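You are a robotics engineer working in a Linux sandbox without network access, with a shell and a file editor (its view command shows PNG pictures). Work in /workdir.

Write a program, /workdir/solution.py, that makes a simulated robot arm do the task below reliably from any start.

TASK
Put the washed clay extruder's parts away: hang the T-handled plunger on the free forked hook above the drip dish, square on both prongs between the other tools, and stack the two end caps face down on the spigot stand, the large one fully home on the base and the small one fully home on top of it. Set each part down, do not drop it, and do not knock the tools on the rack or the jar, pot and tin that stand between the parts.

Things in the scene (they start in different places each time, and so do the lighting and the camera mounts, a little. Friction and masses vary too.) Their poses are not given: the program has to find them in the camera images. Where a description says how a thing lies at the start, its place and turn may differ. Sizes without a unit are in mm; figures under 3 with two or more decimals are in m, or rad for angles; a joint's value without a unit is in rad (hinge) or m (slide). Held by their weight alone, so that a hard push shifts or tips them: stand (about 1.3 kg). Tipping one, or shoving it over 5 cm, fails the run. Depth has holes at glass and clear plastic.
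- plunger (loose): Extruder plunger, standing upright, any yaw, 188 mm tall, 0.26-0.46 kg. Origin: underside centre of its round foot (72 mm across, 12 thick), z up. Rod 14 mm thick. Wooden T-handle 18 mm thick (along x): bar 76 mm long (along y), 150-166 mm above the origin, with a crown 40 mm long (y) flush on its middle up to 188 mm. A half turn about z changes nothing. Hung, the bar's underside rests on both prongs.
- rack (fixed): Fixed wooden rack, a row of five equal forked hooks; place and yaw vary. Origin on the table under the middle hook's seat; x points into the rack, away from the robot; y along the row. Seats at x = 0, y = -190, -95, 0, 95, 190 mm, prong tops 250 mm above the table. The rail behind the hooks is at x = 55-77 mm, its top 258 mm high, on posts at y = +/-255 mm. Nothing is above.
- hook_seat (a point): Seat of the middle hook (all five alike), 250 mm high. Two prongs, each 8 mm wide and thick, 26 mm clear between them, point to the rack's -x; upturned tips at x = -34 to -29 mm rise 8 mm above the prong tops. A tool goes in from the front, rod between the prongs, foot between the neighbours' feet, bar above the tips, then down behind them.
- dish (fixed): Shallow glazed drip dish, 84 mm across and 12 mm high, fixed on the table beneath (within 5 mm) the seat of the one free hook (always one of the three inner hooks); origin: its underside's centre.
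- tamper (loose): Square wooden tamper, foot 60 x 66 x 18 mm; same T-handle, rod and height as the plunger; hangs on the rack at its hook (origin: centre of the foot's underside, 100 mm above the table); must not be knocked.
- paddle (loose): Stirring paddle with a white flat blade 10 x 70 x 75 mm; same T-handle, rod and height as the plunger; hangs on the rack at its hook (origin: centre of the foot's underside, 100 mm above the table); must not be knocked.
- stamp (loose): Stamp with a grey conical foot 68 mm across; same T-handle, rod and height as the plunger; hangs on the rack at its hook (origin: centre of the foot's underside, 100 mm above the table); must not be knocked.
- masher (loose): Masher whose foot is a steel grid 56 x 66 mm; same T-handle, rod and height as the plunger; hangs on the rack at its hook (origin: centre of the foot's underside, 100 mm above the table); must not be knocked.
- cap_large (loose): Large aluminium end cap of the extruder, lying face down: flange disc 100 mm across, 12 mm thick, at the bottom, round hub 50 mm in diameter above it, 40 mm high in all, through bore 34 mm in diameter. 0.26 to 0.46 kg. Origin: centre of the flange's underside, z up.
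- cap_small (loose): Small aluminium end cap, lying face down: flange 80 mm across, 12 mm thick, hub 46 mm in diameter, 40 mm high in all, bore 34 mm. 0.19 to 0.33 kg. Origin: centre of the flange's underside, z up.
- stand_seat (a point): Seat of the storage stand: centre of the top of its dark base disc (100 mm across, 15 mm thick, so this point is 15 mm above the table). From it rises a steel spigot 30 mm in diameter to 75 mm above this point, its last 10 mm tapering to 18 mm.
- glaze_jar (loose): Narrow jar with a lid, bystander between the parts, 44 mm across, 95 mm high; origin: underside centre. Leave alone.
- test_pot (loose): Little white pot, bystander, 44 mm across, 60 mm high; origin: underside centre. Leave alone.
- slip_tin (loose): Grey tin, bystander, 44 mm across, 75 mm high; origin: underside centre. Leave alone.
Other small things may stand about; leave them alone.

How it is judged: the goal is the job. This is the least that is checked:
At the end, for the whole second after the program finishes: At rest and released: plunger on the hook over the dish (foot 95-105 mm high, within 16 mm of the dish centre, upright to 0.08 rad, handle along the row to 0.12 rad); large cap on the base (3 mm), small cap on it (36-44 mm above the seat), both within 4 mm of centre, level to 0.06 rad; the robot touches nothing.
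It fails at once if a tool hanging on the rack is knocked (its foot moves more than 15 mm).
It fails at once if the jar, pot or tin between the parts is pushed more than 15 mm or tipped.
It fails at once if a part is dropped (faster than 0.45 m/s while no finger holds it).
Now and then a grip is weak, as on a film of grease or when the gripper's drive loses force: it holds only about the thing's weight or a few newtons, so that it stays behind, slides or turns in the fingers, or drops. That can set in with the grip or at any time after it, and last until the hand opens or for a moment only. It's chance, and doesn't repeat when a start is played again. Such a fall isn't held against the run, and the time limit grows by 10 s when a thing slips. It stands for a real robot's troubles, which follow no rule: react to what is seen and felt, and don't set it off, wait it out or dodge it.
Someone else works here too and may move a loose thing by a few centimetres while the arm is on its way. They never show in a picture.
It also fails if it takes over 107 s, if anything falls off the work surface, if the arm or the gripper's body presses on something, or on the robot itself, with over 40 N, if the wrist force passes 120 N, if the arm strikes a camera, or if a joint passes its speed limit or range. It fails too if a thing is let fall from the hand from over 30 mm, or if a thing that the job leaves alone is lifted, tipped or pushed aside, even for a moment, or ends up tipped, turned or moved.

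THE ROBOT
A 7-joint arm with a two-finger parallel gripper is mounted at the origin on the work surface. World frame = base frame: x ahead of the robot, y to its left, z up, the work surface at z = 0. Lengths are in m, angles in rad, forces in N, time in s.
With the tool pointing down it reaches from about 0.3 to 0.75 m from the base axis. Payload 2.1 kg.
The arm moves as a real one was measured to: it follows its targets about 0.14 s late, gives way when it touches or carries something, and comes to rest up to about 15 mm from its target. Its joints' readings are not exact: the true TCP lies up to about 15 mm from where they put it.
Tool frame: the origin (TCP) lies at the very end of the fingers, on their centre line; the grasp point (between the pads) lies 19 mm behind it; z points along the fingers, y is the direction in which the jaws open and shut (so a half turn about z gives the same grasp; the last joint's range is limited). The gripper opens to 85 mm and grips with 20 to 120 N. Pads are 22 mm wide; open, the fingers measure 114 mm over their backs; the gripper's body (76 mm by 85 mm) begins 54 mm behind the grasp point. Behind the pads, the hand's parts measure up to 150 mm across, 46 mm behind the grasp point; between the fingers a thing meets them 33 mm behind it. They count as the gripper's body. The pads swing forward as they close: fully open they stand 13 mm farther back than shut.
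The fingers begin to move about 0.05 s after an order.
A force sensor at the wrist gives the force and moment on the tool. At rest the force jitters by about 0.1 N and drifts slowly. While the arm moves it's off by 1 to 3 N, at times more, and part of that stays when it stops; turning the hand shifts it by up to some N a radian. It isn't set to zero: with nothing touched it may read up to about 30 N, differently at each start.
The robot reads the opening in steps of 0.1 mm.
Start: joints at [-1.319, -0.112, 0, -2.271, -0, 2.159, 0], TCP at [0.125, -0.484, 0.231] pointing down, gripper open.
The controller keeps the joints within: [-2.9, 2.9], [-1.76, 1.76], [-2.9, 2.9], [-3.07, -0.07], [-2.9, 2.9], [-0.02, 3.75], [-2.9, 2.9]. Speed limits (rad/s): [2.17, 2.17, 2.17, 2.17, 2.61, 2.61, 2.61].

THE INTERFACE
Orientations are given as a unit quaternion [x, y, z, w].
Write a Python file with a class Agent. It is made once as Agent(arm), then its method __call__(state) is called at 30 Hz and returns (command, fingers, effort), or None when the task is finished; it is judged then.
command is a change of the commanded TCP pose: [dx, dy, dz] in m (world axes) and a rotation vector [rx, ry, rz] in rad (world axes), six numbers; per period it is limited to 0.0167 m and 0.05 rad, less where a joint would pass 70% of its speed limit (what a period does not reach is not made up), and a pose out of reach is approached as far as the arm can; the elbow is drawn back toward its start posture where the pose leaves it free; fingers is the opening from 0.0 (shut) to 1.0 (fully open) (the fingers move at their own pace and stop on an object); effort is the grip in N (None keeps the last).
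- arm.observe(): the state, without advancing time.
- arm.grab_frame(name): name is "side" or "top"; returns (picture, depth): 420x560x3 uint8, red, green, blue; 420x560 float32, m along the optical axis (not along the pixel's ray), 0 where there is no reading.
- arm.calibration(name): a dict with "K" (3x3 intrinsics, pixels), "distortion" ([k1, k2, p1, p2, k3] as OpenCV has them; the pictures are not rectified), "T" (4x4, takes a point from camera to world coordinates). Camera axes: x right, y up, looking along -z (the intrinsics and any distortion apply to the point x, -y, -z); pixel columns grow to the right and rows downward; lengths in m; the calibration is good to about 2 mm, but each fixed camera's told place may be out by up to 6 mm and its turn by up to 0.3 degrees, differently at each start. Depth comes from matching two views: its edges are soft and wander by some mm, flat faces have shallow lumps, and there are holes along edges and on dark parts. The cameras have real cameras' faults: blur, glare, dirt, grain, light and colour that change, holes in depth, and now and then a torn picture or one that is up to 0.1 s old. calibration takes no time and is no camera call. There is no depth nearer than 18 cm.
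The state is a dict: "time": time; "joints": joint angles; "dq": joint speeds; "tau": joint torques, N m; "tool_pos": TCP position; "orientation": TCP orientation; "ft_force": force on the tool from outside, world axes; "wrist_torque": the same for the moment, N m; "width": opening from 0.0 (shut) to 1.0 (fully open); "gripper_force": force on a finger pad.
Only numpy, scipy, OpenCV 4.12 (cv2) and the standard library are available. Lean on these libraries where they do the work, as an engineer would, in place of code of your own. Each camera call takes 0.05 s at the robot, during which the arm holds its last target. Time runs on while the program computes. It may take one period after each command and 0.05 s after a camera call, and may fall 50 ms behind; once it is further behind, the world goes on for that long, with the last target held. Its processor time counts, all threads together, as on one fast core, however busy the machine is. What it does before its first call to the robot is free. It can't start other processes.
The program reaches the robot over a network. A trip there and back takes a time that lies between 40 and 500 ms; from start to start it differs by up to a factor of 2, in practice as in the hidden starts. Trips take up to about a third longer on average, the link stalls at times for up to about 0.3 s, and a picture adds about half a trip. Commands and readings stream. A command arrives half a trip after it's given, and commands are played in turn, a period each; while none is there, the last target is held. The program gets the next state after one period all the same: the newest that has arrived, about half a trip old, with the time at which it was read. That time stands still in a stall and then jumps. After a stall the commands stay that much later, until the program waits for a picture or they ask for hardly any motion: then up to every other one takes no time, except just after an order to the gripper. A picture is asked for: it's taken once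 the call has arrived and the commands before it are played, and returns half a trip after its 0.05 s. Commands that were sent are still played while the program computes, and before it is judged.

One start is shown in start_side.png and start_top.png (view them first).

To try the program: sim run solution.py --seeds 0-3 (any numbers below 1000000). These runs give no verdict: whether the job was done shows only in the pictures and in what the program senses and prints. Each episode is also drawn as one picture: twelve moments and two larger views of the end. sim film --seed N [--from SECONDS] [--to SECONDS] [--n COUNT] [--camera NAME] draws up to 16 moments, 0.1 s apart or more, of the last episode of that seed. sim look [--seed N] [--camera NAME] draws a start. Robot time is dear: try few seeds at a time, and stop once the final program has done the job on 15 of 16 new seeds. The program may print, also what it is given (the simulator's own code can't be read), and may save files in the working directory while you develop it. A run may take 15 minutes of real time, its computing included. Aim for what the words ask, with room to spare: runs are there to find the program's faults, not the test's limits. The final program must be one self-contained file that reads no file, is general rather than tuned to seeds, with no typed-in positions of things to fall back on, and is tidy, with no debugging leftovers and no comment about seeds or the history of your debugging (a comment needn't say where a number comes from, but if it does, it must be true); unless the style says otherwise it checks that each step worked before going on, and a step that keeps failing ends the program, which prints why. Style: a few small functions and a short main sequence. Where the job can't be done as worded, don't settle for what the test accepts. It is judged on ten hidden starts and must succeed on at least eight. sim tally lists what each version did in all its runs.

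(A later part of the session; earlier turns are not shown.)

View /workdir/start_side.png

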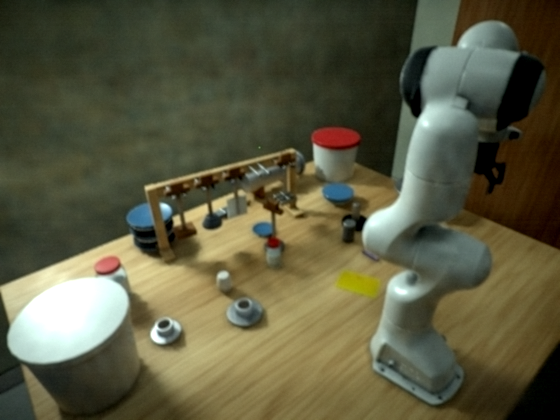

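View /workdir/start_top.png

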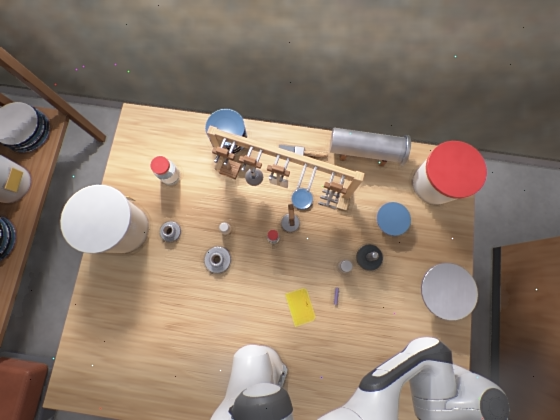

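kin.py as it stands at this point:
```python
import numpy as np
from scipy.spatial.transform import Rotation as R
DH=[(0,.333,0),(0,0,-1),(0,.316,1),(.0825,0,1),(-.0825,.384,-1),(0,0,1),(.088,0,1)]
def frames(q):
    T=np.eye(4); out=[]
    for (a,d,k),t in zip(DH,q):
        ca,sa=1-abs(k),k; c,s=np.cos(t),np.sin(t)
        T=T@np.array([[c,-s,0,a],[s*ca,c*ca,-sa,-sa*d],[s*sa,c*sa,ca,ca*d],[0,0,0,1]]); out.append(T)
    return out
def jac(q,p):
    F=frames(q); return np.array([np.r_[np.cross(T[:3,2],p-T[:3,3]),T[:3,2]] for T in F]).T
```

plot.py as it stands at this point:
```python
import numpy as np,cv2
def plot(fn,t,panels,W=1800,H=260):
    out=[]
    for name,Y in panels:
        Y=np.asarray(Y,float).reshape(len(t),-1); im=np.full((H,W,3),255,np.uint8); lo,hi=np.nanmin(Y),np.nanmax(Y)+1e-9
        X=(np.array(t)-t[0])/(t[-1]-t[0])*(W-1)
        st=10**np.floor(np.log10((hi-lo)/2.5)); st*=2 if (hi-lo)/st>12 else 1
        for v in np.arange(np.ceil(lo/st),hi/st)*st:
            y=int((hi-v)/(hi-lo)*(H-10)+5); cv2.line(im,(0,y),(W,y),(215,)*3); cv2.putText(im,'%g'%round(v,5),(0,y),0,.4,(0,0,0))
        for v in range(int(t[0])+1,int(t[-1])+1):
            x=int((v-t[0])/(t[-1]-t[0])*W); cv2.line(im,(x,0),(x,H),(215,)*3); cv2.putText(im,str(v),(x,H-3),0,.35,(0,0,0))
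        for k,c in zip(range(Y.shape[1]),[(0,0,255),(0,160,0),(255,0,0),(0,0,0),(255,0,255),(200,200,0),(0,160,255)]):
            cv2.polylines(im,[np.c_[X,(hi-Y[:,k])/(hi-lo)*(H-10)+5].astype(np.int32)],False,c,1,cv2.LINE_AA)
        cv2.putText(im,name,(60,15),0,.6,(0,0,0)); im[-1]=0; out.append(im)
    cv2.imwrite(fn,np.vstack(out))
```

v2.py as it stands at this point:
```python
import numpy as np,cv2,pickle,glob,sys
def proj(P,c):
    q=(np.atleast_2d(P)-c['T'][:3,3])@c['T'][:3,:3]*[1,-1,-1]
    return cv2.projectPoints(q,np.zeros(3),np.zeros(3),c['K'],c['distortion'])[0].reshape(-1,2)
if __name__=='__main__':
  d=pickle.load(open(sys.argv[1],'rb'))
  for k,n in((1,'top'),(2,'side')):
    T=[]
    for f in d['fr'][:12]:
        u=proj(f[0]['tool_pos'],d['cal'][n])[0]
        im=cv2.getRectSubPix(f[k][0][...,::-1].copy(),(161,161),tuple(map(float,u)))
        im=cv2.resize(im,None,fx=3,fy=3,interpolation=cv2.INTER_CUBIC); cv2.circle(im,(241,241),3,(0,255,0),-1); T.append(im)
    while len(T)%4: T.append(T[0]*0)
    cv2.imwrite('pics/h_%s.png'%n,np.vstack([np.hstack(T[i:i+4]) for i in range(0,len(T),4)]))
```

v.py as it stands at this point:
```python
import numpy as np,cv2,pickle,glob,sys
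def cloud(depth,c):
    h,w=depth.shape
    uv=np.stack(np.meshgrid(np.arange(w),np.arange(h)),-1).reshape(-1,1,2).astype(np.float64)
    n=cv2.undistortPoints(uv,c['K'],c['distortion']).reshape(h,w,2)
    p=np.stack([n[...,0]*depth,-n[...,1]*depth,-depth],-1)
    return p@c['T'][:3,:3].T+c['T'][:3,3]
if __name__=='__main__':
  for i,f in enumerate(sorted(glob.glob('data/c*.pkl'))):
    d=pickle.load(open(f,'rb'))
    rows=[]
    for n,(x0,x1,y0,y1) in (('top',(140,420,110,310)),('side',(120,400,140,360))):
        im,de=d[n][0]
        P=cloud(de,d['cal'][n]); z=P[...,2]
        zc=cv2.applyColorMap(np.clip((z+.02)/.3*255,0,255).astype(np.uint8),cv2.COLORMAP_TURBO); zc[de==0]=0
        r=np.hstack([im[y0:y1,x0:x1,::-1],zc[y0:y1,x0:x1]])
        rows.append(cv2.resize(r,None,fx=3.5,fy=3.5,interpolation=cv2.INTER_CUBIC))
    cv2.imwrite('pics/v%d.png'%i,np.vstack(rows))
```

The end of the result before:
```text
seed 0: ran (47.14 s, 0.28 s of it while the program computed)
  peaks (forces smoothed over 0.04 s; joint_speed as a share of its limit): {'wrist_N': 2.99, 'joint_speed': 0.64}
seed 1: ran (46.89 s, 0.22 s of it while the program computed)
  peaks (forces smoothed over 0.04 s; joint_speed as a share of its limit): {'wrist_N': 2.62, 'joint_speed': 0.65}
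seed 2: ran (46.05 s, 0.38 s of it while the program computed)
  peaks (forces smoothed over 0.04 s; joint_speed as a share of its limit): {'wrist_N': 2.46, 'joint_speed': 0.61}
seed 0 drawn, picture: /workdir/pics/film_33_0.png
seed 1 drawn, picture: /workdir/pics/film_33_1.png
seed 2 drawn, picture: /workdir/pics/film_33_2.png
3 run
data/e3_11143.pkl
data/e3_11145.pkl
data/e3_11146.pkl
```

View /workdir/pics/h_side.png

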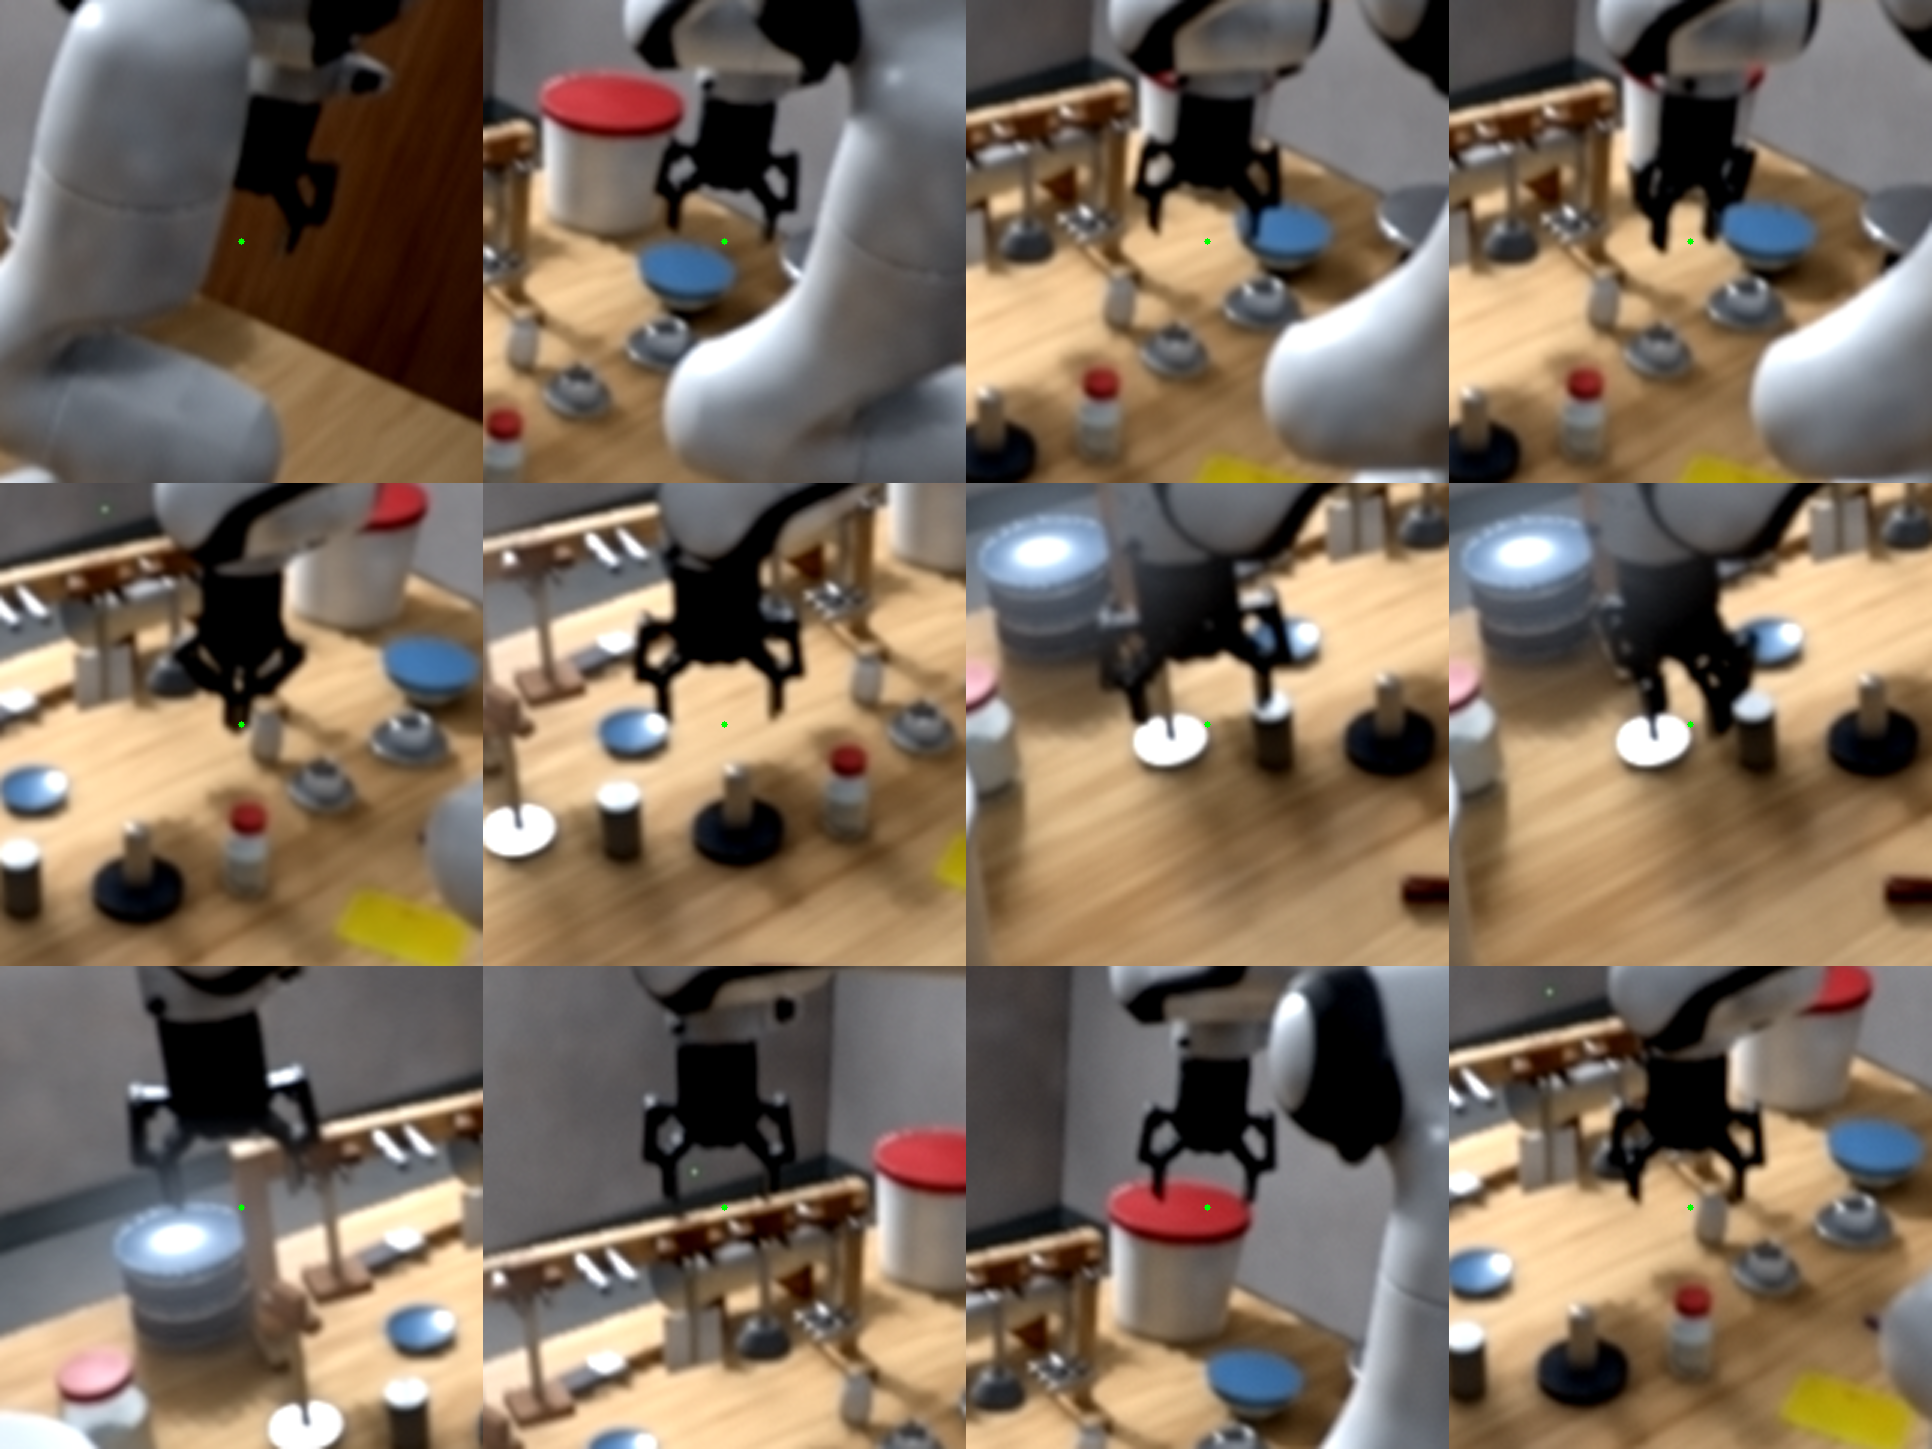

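```bash
cd /workdir; cat > idf.py <<'E'
import pickle,glob,numpy as np
from kin import *
from scipy.optimize import least_squares
from plot import plot
np.set_printoptions(suppress=True,linewidth=200,precision=4)
Q0=np.array([-1.319,-.112,0,-2.271,0,2.159,0])
def tcp(q):
    T=frames(q)[-1]; return T[:3,3]+.2804*T[:3,2],R.from_matrix(T[:3,:3])
for f in sorted(glob.glob('data/e3*')):
    L=[l for l in pickle.load(open(f,'rb'))['log'] if l[3]=='id']
    t=np.array([l[0]['time'] for l in L]); q=np.array([l[0]['joints'] for l in L]); dq=np.array([l[0]['dq'] for l in L])
    P=np.array([l[1] for l in L]); Rr=R.from_quat([l[2] for l in L])
    Pm=np.array([l[0]['tool_pos'] for l in L]); Rm=R.from_quat([l[0]['orientation'] for l in L])
    ti=np.arange(len(L))/30
    J=np.array([jac(a,b) for a,b in zip(q,Pm)])
    best=[]
    for k in range(1,12):
        A=[];b=[]
        for i in range(50,len(L)):
            e=np.r_[Pm[i]-P[i-k],(Rm[i]*Rr[i-k].inv()).as_rotvec()]
            stuck=abs(dq[i])<.004
            W=np.diag([1,1,1,.3,.3,.3]); M=W@J[i]
            if stuck.sum()>4 or t[i]==t[i-1]: continue
            N=np.linalg.svd(M[:,stuck])[0][:,stuck.sum():].T if stuck.any() else np.eye(6)
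            A.append(N@np.c_[-M*np.sign(dq[i]),-M*dq[i],W]); b.append(N@W@e)
        A=np.vstack(A);b=np.concatenate(b)
        r=least_squares(lambda x:A@x-b,np.zeros(20),loss='soft_l1',f_scale=.0005)
        best.append((np.median(abs(r.fun)),k,r.x))
    for e,k,x in sorted(best,key=lambda z:z[0])[:3]: print(round(e*1e3,2),k,x[:7],x[7:14],x[14:])
    print()
plot('pics/p.png',ti,[('p',np.c_[P-P[60],Pm-P[60]][:].clip(-.02,.05)*1e3),('r',np.c_[(Rr*Rr[60].inv()).as_rotvec(),(Rm*Rr[60].inv()).as_rotvec()].clip(-.05,.14)),('dq',dq.clip(-.2,.2))],H=350)
E
python3 idf.py
cat > v4.py <<'E'
import pickle,glob,numpy as np,cv2
from kin import *
from v2 import proj
from v import cloud
T=[];U=[];D=[]
for f in sorted(glob.glob('data/e3*')):
    d=pickle.load(open(f,'rb'))
    for i in (2,4,5,9):
        st,a,b,_=d['fr'][i]; F=frames(st['joints'])[-1]
        Y,Z=np.meshgrid(np.arange(-100,100,.5)*1e-3,np.arange(-200,30,.5)*1e-3)
        P=st['tool_pos']+np.c_[0*Y.ravel(),-Y.ravel(),Z.ravel()]@F[:3,:3].T
        u=proj(P,d['cal']['side']).reshape(*Y.shape,2).astype(np.float32)
        im=cv2.remap(b[0][...,::-1],u,None,cv2.INTER_CUBIC); im=(255*(im/255.)**.6).astype(np.uint8)
        im[::40,::4]=(0,255,0); im[::4,::40]=(0,255,0);T.append(im)
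        X,Y=np.meshgrid(np.arange(-100,100,.5)*1e-3,np.arange(-60,60,.5)*1e-3)
        P=st['tool_pos']-F[:3,2]*.36+np.c_[Y.ravel(),X.ravel(),0*X.ravel()]
        u=proj(P,d['cal']['top']).reshape(*Y.shape,2).astype(np.float32)
        im=cv2.remap(a[0][...,::-1],u,None,cv2.INTER_CUBIC);im[::40,::4]=(0,255,0); im[::4,::40]=(0,255,0);U.append(im)
        C=cloud(a[1],d['cal']['top'])[a[1]>0]; C=(C-st['tool_pos'])@F[:3,:3]; r=np.hypot(C[:,0],C[:,1])
        print([(int(((r>k)&(r<k+.01)&(C[:,2]>-.4)).sum()),round(np.median(C[(r>k)&(r<k+.01),2])*1e3,1)) for k in(0,.01,.02,.03,.04)])
cv2.imwrite('pics/g.png',np.vstack([np.hstack(T[i:i+4]) for i in(0,4,8)]+[np.hstack(U[i:i+4]) for i in(0,4,8)]))
E
python3 v4.py 2>&1 | sed 's/np.float64//g'
```

View /workdir/pics/g.png

View /workdir/pics/p.png

```text
0.53 11 [0.0019 0.0355 0.002  0.0288 0.0155 0.0295 0.0159] [0.1211 0.1018 0.1267 0.0607 0.0809 0.01   0.1054] [ 0.0024  0.0011 -0.0021  0.0054 -0.0009  0.0008]
0.62 10 [0.001  0.0384 0.0016 0.0302 0.0154 0.0318 0.0155] [0.1602 0.1019 0.1616 0.0741 0.1106 0.0228 0.135 ] [ 0.0023  0.0012 -0.0021  0.0048 -0.0014  0.0011]
0.67 9 [0.0002 0.0405 0.0014 0.0311 0.0152 0.0335 0.0151] [0.1924 0.1072 0.1914 0.0883 0.1371 0.0404 0.1605] [ 0.0023  0.0012 -0.002   0.0039 -0.002   0.0014]

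0.77 9 [-0.0015  0.0177  0.0035  0.0248  0.0184  0.0145  0.0194] [0.2537 0.1528 0.1436 0.1253 0.1144 0.1148 0.1141] [ 0.0001  0.0025 -0.0081  0.0028  0.0199  0.0036]
0.79 8 [-0.0014  0.0189  0.0034  0.0257  0.0178  0.0162  0.0186] [0.2595 0.1711 0.1692 0.1337 0.1381 0.1295 0.1409] [ 0.0004  0.0023 -0.0073  0.0019  0.0171  0.0033]
0.79 7 [-0.0015  0.0207  0.0031  0.0264  0.0168  0.018   0.0175] [0.2668 0.1871 0.1959 0.1415 0.1647 0.1429 0.1676] [ 0.0008  0.0021 -0.0064  0.0015  0.0141  0.0031]

0.79 7 [ 0.0001  0.0306 -0.0002  0.0289  0.0133  0.0254  0.014 ] [0.2406 0.1593 0.2281 0.1089 0.1776 0.1181 0.1955] [ 0.002   0.0013 -0.003   0.0058  0.0006  0.0017]
0.8 6 [-0.0002  0.031   0.0001  0.0296  0.0139  0.0259  0.0145] [0.2527 0.1707 0.2422 0.1208 0.1909 0.1376 0.2069] [ 0.0021  0.0014 -0.0029  0.0045  0.0004  0.0018]
0.81 5 [-0.0008  0.0302  0.0003  0.0292  0.0137  0.0253  0.0145] [0.2726 0.1896 0.2572 0.1374 0.2101 0.1583 0.2219] [ 0.0021  0.0015 -0.003   0.0036  0.0012  0.0021]

[(68, (-350.8)), (208, (-351.7)), (338, (-351.1)), (441, (-343.6)), (342, (-315.2))]
[(70, (-352.3)), (212, (-352.1)), (349, (-351.1)), (373, (-344.7)), (233, (-330.7))]
[(72, (-351.9)), (204, (-351.6)), (323, (-350.5)), (343, (-344.3)), (399, (-319.7))]
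[(80, (-351.1)), (245, (-351.9)), (448, (-349.5)), (547, (-340.8)), (329, (-327.6))]
[(62, (-349.2)), (186, (-348.8)), (255, (-349.1)), (260, (-348.2)), (372, (-328.3))]
[(65, (-347.8)), (192, (-348.8)), (290, (-348.4)), (264, (-347.1)), (214, (-335.2))]
[(65, (-348.5)), (189, (-349.8)), (295, (-350.5)), (370, (-343.7)), (311, (-310.6))]
[(72, (-347.5)), (221, (-348.0)), (323, (-348.0)), (393, (-346.1)), (471, (-323.0))]
[(66, (-355.6)), (188, (-356.5)), (308, (-356.1)), (332, (-350.2)), (382, (-314.3))]
[(66, (-358.9)), (194, (-358.9)), (325, (-356.7)), (303, (-347.7)), (172, (-342.2))]
[(65, (-358.7)), (199, (-359.0)), (286, (-356.8)), (300, (-353.3)), (327, (-333.3))]
[(78, (-358.1)), (223, (-357.8)), (412, (-355.7)), (534, (-345.7)), (352, (-330.9))]
```

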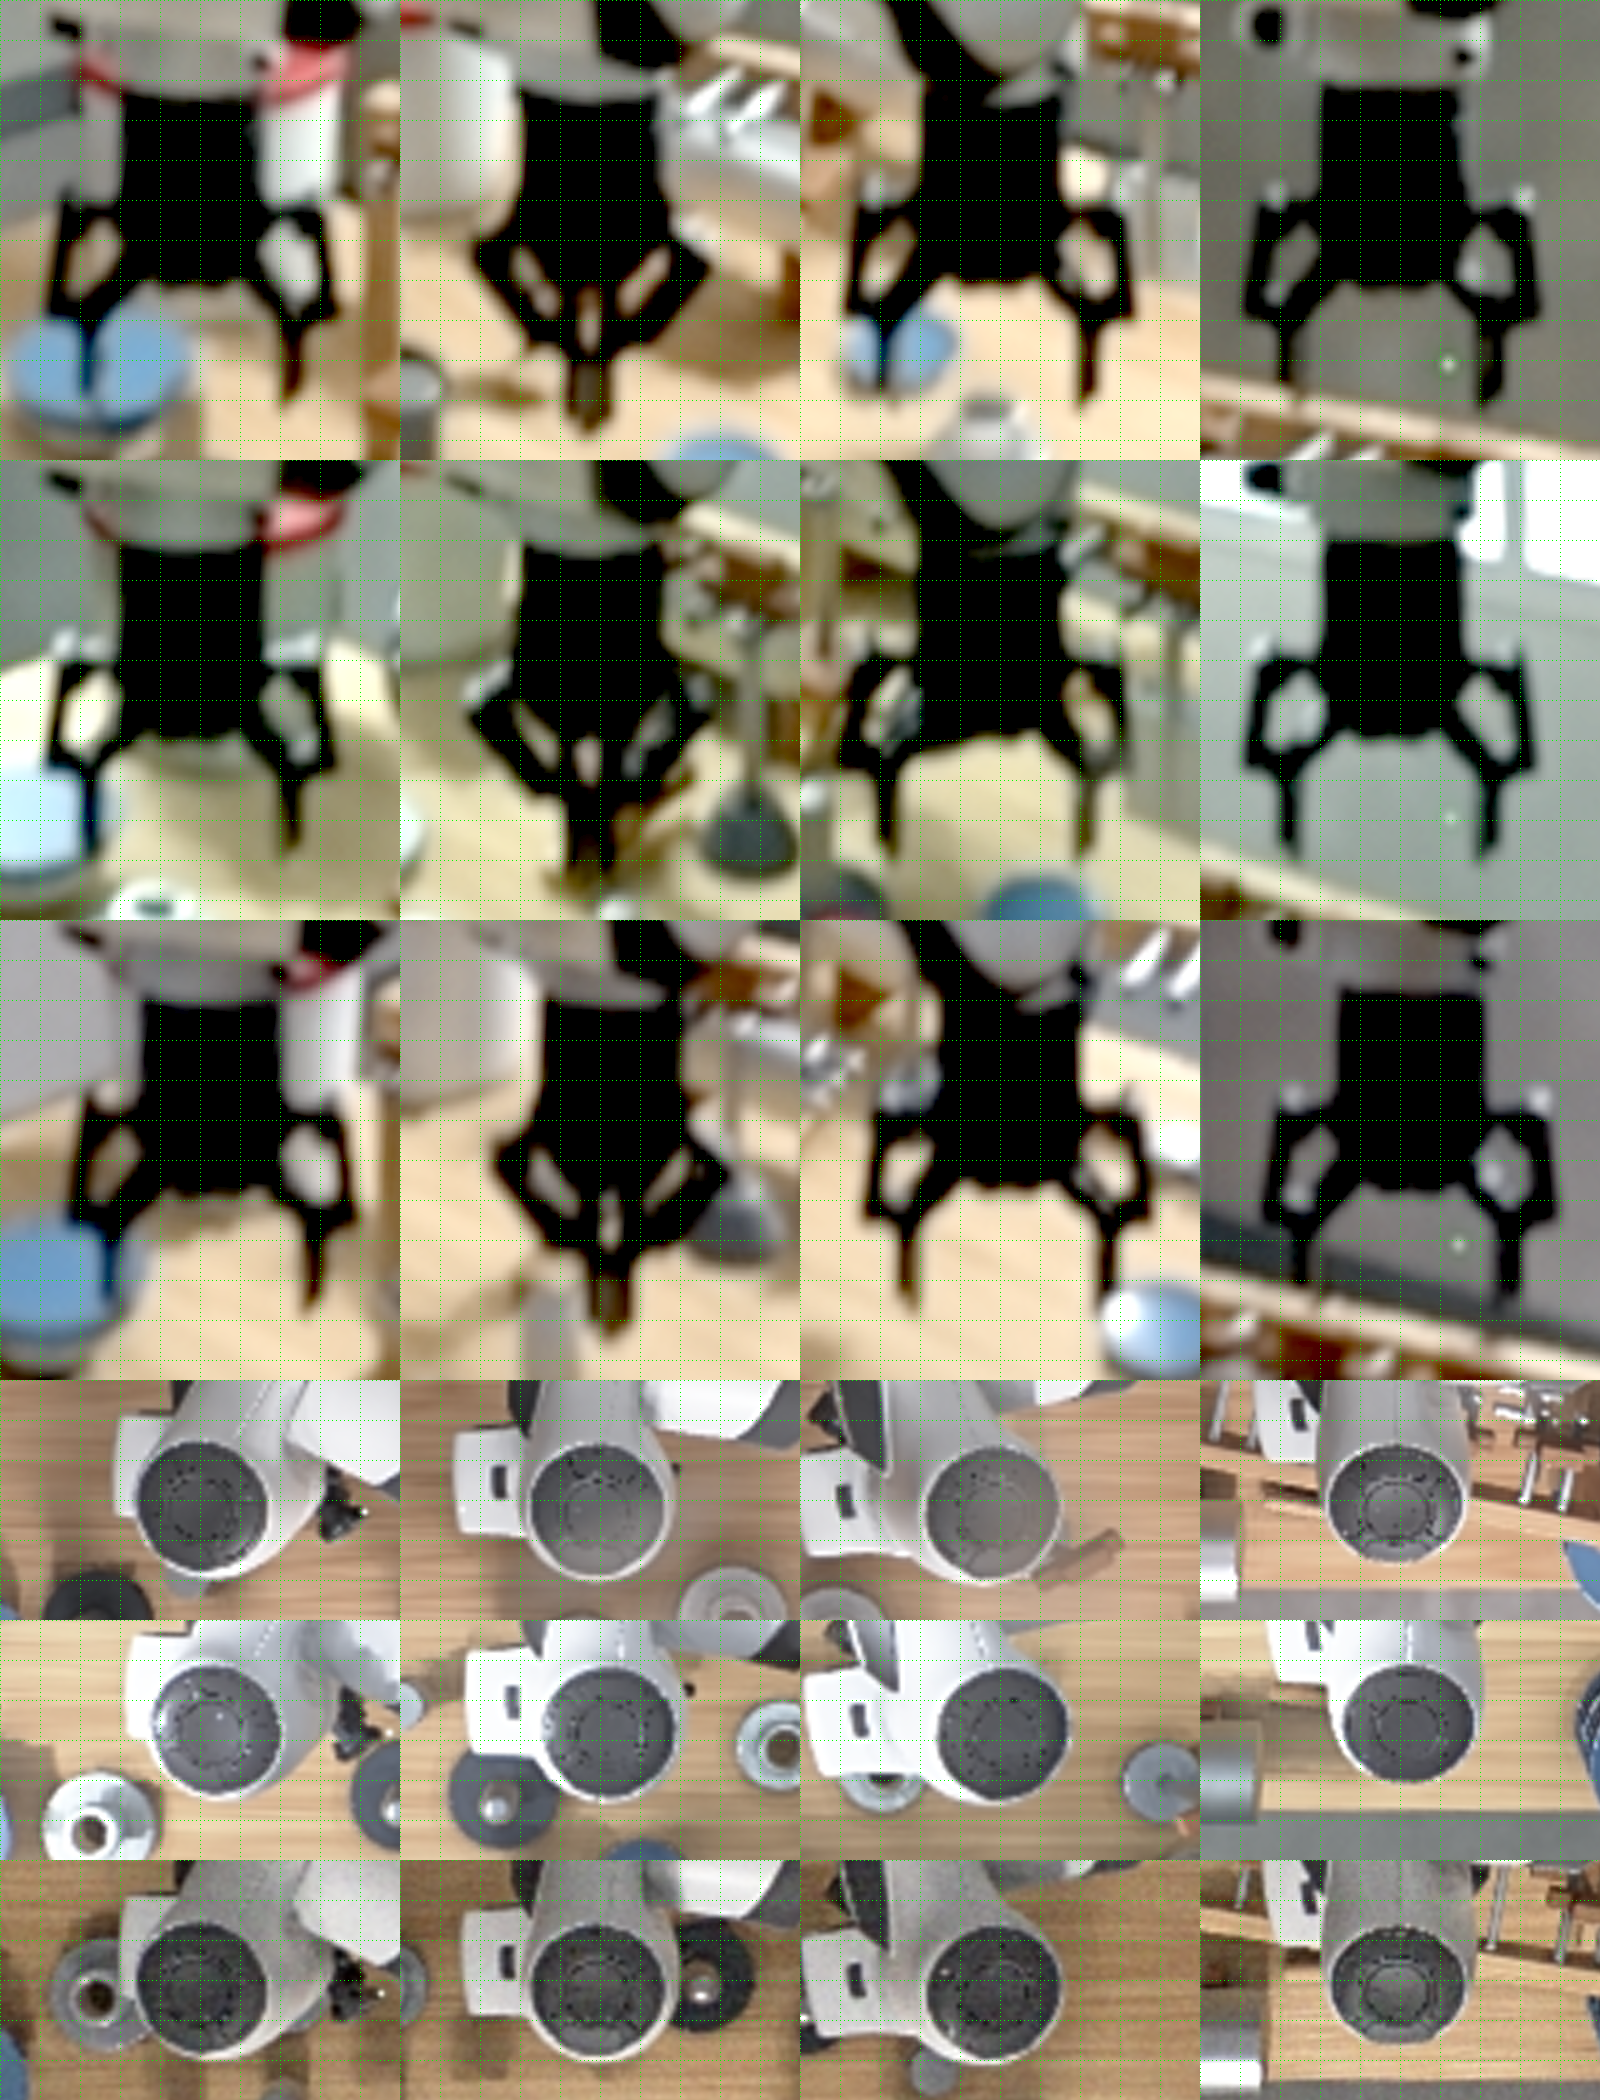

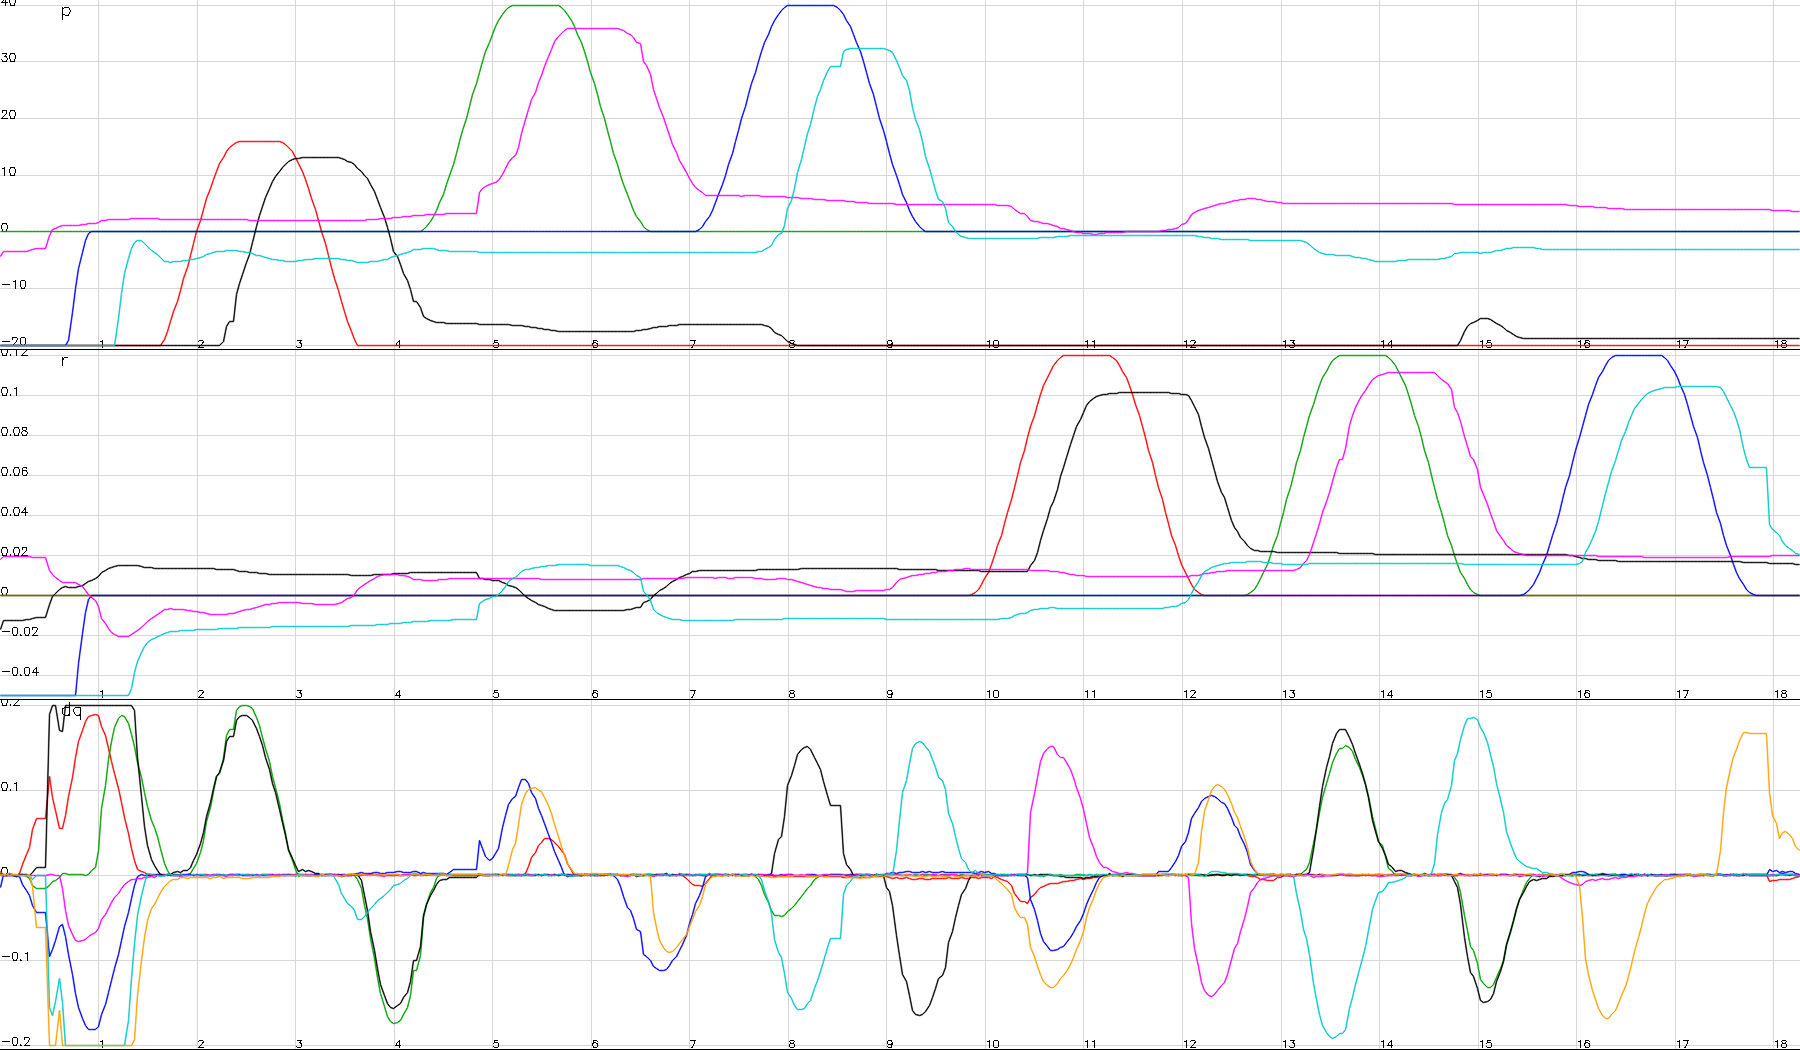

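```bash
cd /workdir; cat > sur.py <<'E'
import pickle,glob,numpy as np
from kin import *
Q0=np.array([-1.319,-.112,0,-2.271,0,2.159,0])
def fkj(q):
    F=np.array(frames(q)); p=F[-1,:3,3]+.2804*F[-1,:3,2]; z=F[:,:3,2]
    return p,F[-1,:3,:3],np.c_[np.cross(z,p-F[:,:3,3]),z].T
KQ=np.array([40,30,50,25,35,25,10.]);KD=np.array([4,6,5,5,3,2,1.])
class Sur:
    def __init__(s,q,x):
        s.q=q.copy(); s.qc=q.copy(); s.x=x; s.dq=np.zeros(7); s.F=np.zeros(6)
        s.p,s.r,_=fkj(q)
    def step(s,c):
        x=s.x; s.p=s.p+c[:3]; s.r=R.from_rotvec(c[3:]).as_matrix()@s.r
        p,r,J=fkj(s.qc); Ji=np.linalg.pinv(J)
        d=Ji@np.r_[s.p-p,R.from_matrix(s.r@r.T).as_rotvec()]+(np.eye(7)-Ji@J)@(Q0-s.qc)*x[9]
        s.qc=s.qc+d
        J=fkj(s.q)[2]
        K=np.diag(KQ)+J.T@np.diag([x[7]*1e3]*3+[15]*3)@J; D=x[8]*(np.diag(KD)+J.T@np.diag([37]*3+[2]*3)@J)+K/30
        t=K@(s.qc-s.q)+J.T@(s.F+[0,0,x[10],0,0,0]); v=s.dq
        for _ in range(8):
            for j in range(7):
                u=t[j]-D[j]@v+D[j,j]*v[j]; v[j]=np.sign(u)*max(abs(u)-x[j],0)/D[j,j]
        s.q=s.q+v/30
if __name__=='__main__':
  import sys
  from scipy.optimize import least_squares
  from plot import plot
  np.set_printoptions(suppress=True,linewidth=200,precision=3)
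  f=sorted(glob.glob('data/e3*'))[int(sys.argv[1])]
  A=pickle.load(open(f,'rb'))['log']; i0=[l[3] for l in A].index('id'); L=A[i0:]
  P=np.array([l[1] for l in A[i0-1:]]); Rr=R.from_quat([l[2] for l in A[i0-1:]])
  C=np.c_[np.diff(P,axis=0),(Rr[1:]*Rr[:-1].inv()).as_rotvec()]
  t=np.array([l[0]['time'] for l in L]); q=np.array([l[0]['joints'] for l in L])
  def pose(q):
      o=[fkj(a) for a in q]; return np.c_[[a[0] for a in o],.3*(R.from_matrix([a[1] for a in o])*Rr[-1].inv()).as_rotvec()]
  M=pose(q); dq=np.array([l[0]['dq'] for l in L])
  rest=np.where((abs(dq).max(1)<.02)&(np.arange(len(L))>45))[0]
  def run(x):
      s=Sur(q[0],x); s.p=P[0]; s.r=Rr[0].as_matrix(); Q=[]
      for c in C: s.step(c); Q.append(s.q)
      Q=pose(Q); i=np.arange(len(Q))
      return np.array([np.interp(i-x[11],i,a) for a in Q.T]).T+np.r_[0,0,0,x[12:15]*.01]
  r=least_squares(lambda x:(run(x)-M)[45:].ravel(),[.8,1,.7,1,.6,.5,.35,.5,1,.02,-2,10,0,0,0],loss='soft_l1',f_scale=.001,max_nfev=12,diff_step=.02,x_scale=[1]*9+[.02,3,3,1,1,1])
  print(r.x,np.median(abs(r.fun)),r.fun.std())
  S=run(r.x); plot('pics/p%s.png'%sys.argv[1],np.arange(45,len(L))/30,[(str(k),np.c_[M[45:,k],S[45:,k]]*1e3) for k in range(6)],H=200)
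E
for i in 0 1 2; do OMP_NUM_THREADS=1 python3 sur.py $i & done; wait
```

View /workdir/pics/p2.png

```text
/workdir/sur.py:22: RuntimeWarning: overflow encountered in matmul
  u=t[j]-D[j]@v+D[j,j]*v[j]; v[j]=np.sign(u)*max(abs(u)-x[j],0)/D[j,j]
/workdir/sur.py:22: RuntimeWarning: invalid value encountered in matmul
  u=t[j]-D[j]@v+D[j,j]*v[j]; v[j]=np.sign(u)*max(abs(u)-x[j],0)/D[j,j]
/workdir/kin.py:7: RuntimeWarning: invalid value encountered in cos
  ca,sa=1-abs(k),k; c,s=np.cos(t),np.sin(t)
/workdir/kin.py:7: RuntimeWarning: invalid value encountered in sin
  ca,sa=1-abs(k),k; c,s=np.cos(t),np.sin(t)
/workdir/sur.py:22: RuntimeWarning: overflow encountered in matmul
  u=t[j]-D[j]@v+D[j,j]*v[j]; v[j]=np.sign(u)*max(abs(u)-x[j],0)/D[j,j]
/workdir/sur.py:22: RuntimeWarning: overflow encountered in scalar multiply
  u=t[j]-D[j]@v+D[j,j]*v[j]; v[j]=np.sign(u)*max(abs(u)-x[j],0)/D[j,j]
/workdir/sur.py:22: RuntimeWarning: invalid value encountered in scalar add
  u=t[j]-D[j]@v+D[j,j]*v[j]; v[j]=np.sign(u)*max(abs(u)-x[j],0)/D[j,j]
numpy/linalg/_linalg.py:2431: RuntimeWarning: invalid value encountered in det
  r = _umath_linalg.det(a, signature=signature)
Traceback (most recent call last):
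  File "/workdir/sur.py", line 43, in <module>
    r=least_squares(lambda x:(run(x)-M)[45:].ravel(),[.8,1,.7,1,.6,.5,.35,.5,1,.02,-2,10,0,0,0],loss='soft_l1',f_scale=.001,max_nfev=12,diff_step=.02,x_scale=[1]*9+[.02,3,3,1,1,1])
  File "/workdir/sur.py", line 43, in <lambda>
    r=least_squares(lambda x:(run(x)-M)[45:].ravel(),[.8,1,.7,1,.6,.5,.35,.5,1,.02,-2,10,0,0,0],loss='soft_l1',f_scale=.001,max_nfev=12,diff_step=.02,x_scale=[1]*9+[.02,3,3,1,1,1])
                              ~~~^^^
  File "/workdir/sur.py", line 41, in run
    Q=pose(Q); i=np.arange(len(Q))
  File "/workdir/sur.py", line 35, in pose
    o=[fkj(a) for a in q]; return np.c_[[a[0] for a in o],.3*(R.from_matrix([a[1] for a in o])*Rr[-1].inv()).as_rotvec()]
                                                              ~~~~~~~~~~~~~^^^^^^^^^^^^^^^^^^^
  File "scipy/spatial/transform/_rotation.pyx", line 1159, in scipy.spatial.transform._rotation.Rotation.from_matrix
numpy.linalg.LinAlgError: SVD did not converge
numpy/linalg/_linalg.py:2431: RuntimeWarning: invalid value encountered in det
  r = _umath_linalg.det(a, signature=signature)
Traceback (most recent call last):
  File "/workdir/sur.py", line 43, in <module>
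    r=least_squares(lambda x:(run(x)-M)[45:].ravel(),[.8,1,.7,1,.6,.5,.35,.5,1,.02,-2,10,0,0,0],loss='soft_l1',f_scale=.001,max_nfev=12,diff_step=.02,x_scale=[1]*9+[.02,3,3,1,1,1])
  File "/workdir/sur.py", line 43, in <lambda>
    r=least_squares(lambda x:(run(x)-M)[45:].ravel(),[.8,1,.7,1,.6,.5,.35,.5,1,.02,-2,10,0,0,0],loss='soft_l1',f_scale=.001,max_nfev=12,diff_step=.02,x_scale=[1]*9+[.02,3,3,1,1,1])
                              ~~~^^^
  File "/workdir/sur.py", line 41, in run
    Q=pose(Q); i=np.arange(len(Q))
  File "/workdir/sur.py", line 35, in pose
    o=[fkj(a) for a in q]; return np.c_[[a[0] for a in o],.3*(R.from_matrix([a[1] for a in o])*Rr[-1].inv()).as_rotvec()]
                                                              ~~~~~~~~~~~~~^^^^^^^^^^^^^^^^^^^
  File "scipy/spatial/transform/_rotation.pyx", line 1159, in scipy.spatial.transform._rotation.Rotation.from_matrix
numpy.linalg.LinAlgError: SVD did not converge
/workdir/sur.py:22: RuntimeWarning: overflow encountered in scalar divide
  u=t[j]-D[j]@v+D[j,j]*v[j]; v[j]=np.sign(u)*max(abs(u)-x[j],0)/D[j,j]
/workdir/sur.py:22: RuntimeWarning: invalid value encountered in matmul
  u=t[j]-D[j]@v+D[j,j]*v[j]; v[j]=np.sign(u)*max(abs(u)-x[j],0)/D[j,j]
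numpy/linalg/_linalg.py:2431: RuntimeWarning: invalid value encountered in det
  r = _umath_linalg.det(a, signature=signature)
Traceback (most recent call last):
  File "/workdir/sur.py", line 43, in <module>
    r=least_squares(lambda x:(run(x)-M)[45:].ravel(),[.8,1,.7,1,.6,.5,.35,.5,1,.02,-2,10,0,0,0],loss='soft_l1',f_scale=.001,max_nfev=12,diff_step=.02,x_scale=[1]*9+[.02,3,3,1,1,1])
  File "/workdir/sur.py", line 43, in <lambda>
    r=least_squares(lambda x:(run(x)-M)[45:].ravel(),[.8,1,.7,1,.6,.5,.35,.5,1,.02,-2,10,0,0,0],loss='soft_l1',f_scale=.001,max_nfev=12,diff_step=.02,x_scale=[1]*9+[.02,3,3,1,1,1])
                              ~~~^^^
  File "/workdir/sur.py", line 41, in run
    Q=pose(Q); i=np.arange(len(Q))
  File "/workdir/sur.py", line 35, in pose
    o=[fkj(a) for a in q]; return np.c_[[a[0] for a in o],.3*(R.from_matrix([a[1] for a in o])*Rr[-1].inv()).as_rotvec()]
                                                              ~~~~~~~~~~~~~^^^^^^^^^^^^^^^^^^^
  File "scipy/spatial/transform/_rotation.pyx", line 1159, in scipy.spatial.transform._rotation.Rotation.from_matrix
numpy.linalg.LinAlgError: SVD did not converge
```

```text
The path /workdir/pics/p2.png does not exist. Please provide a valid path.
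```

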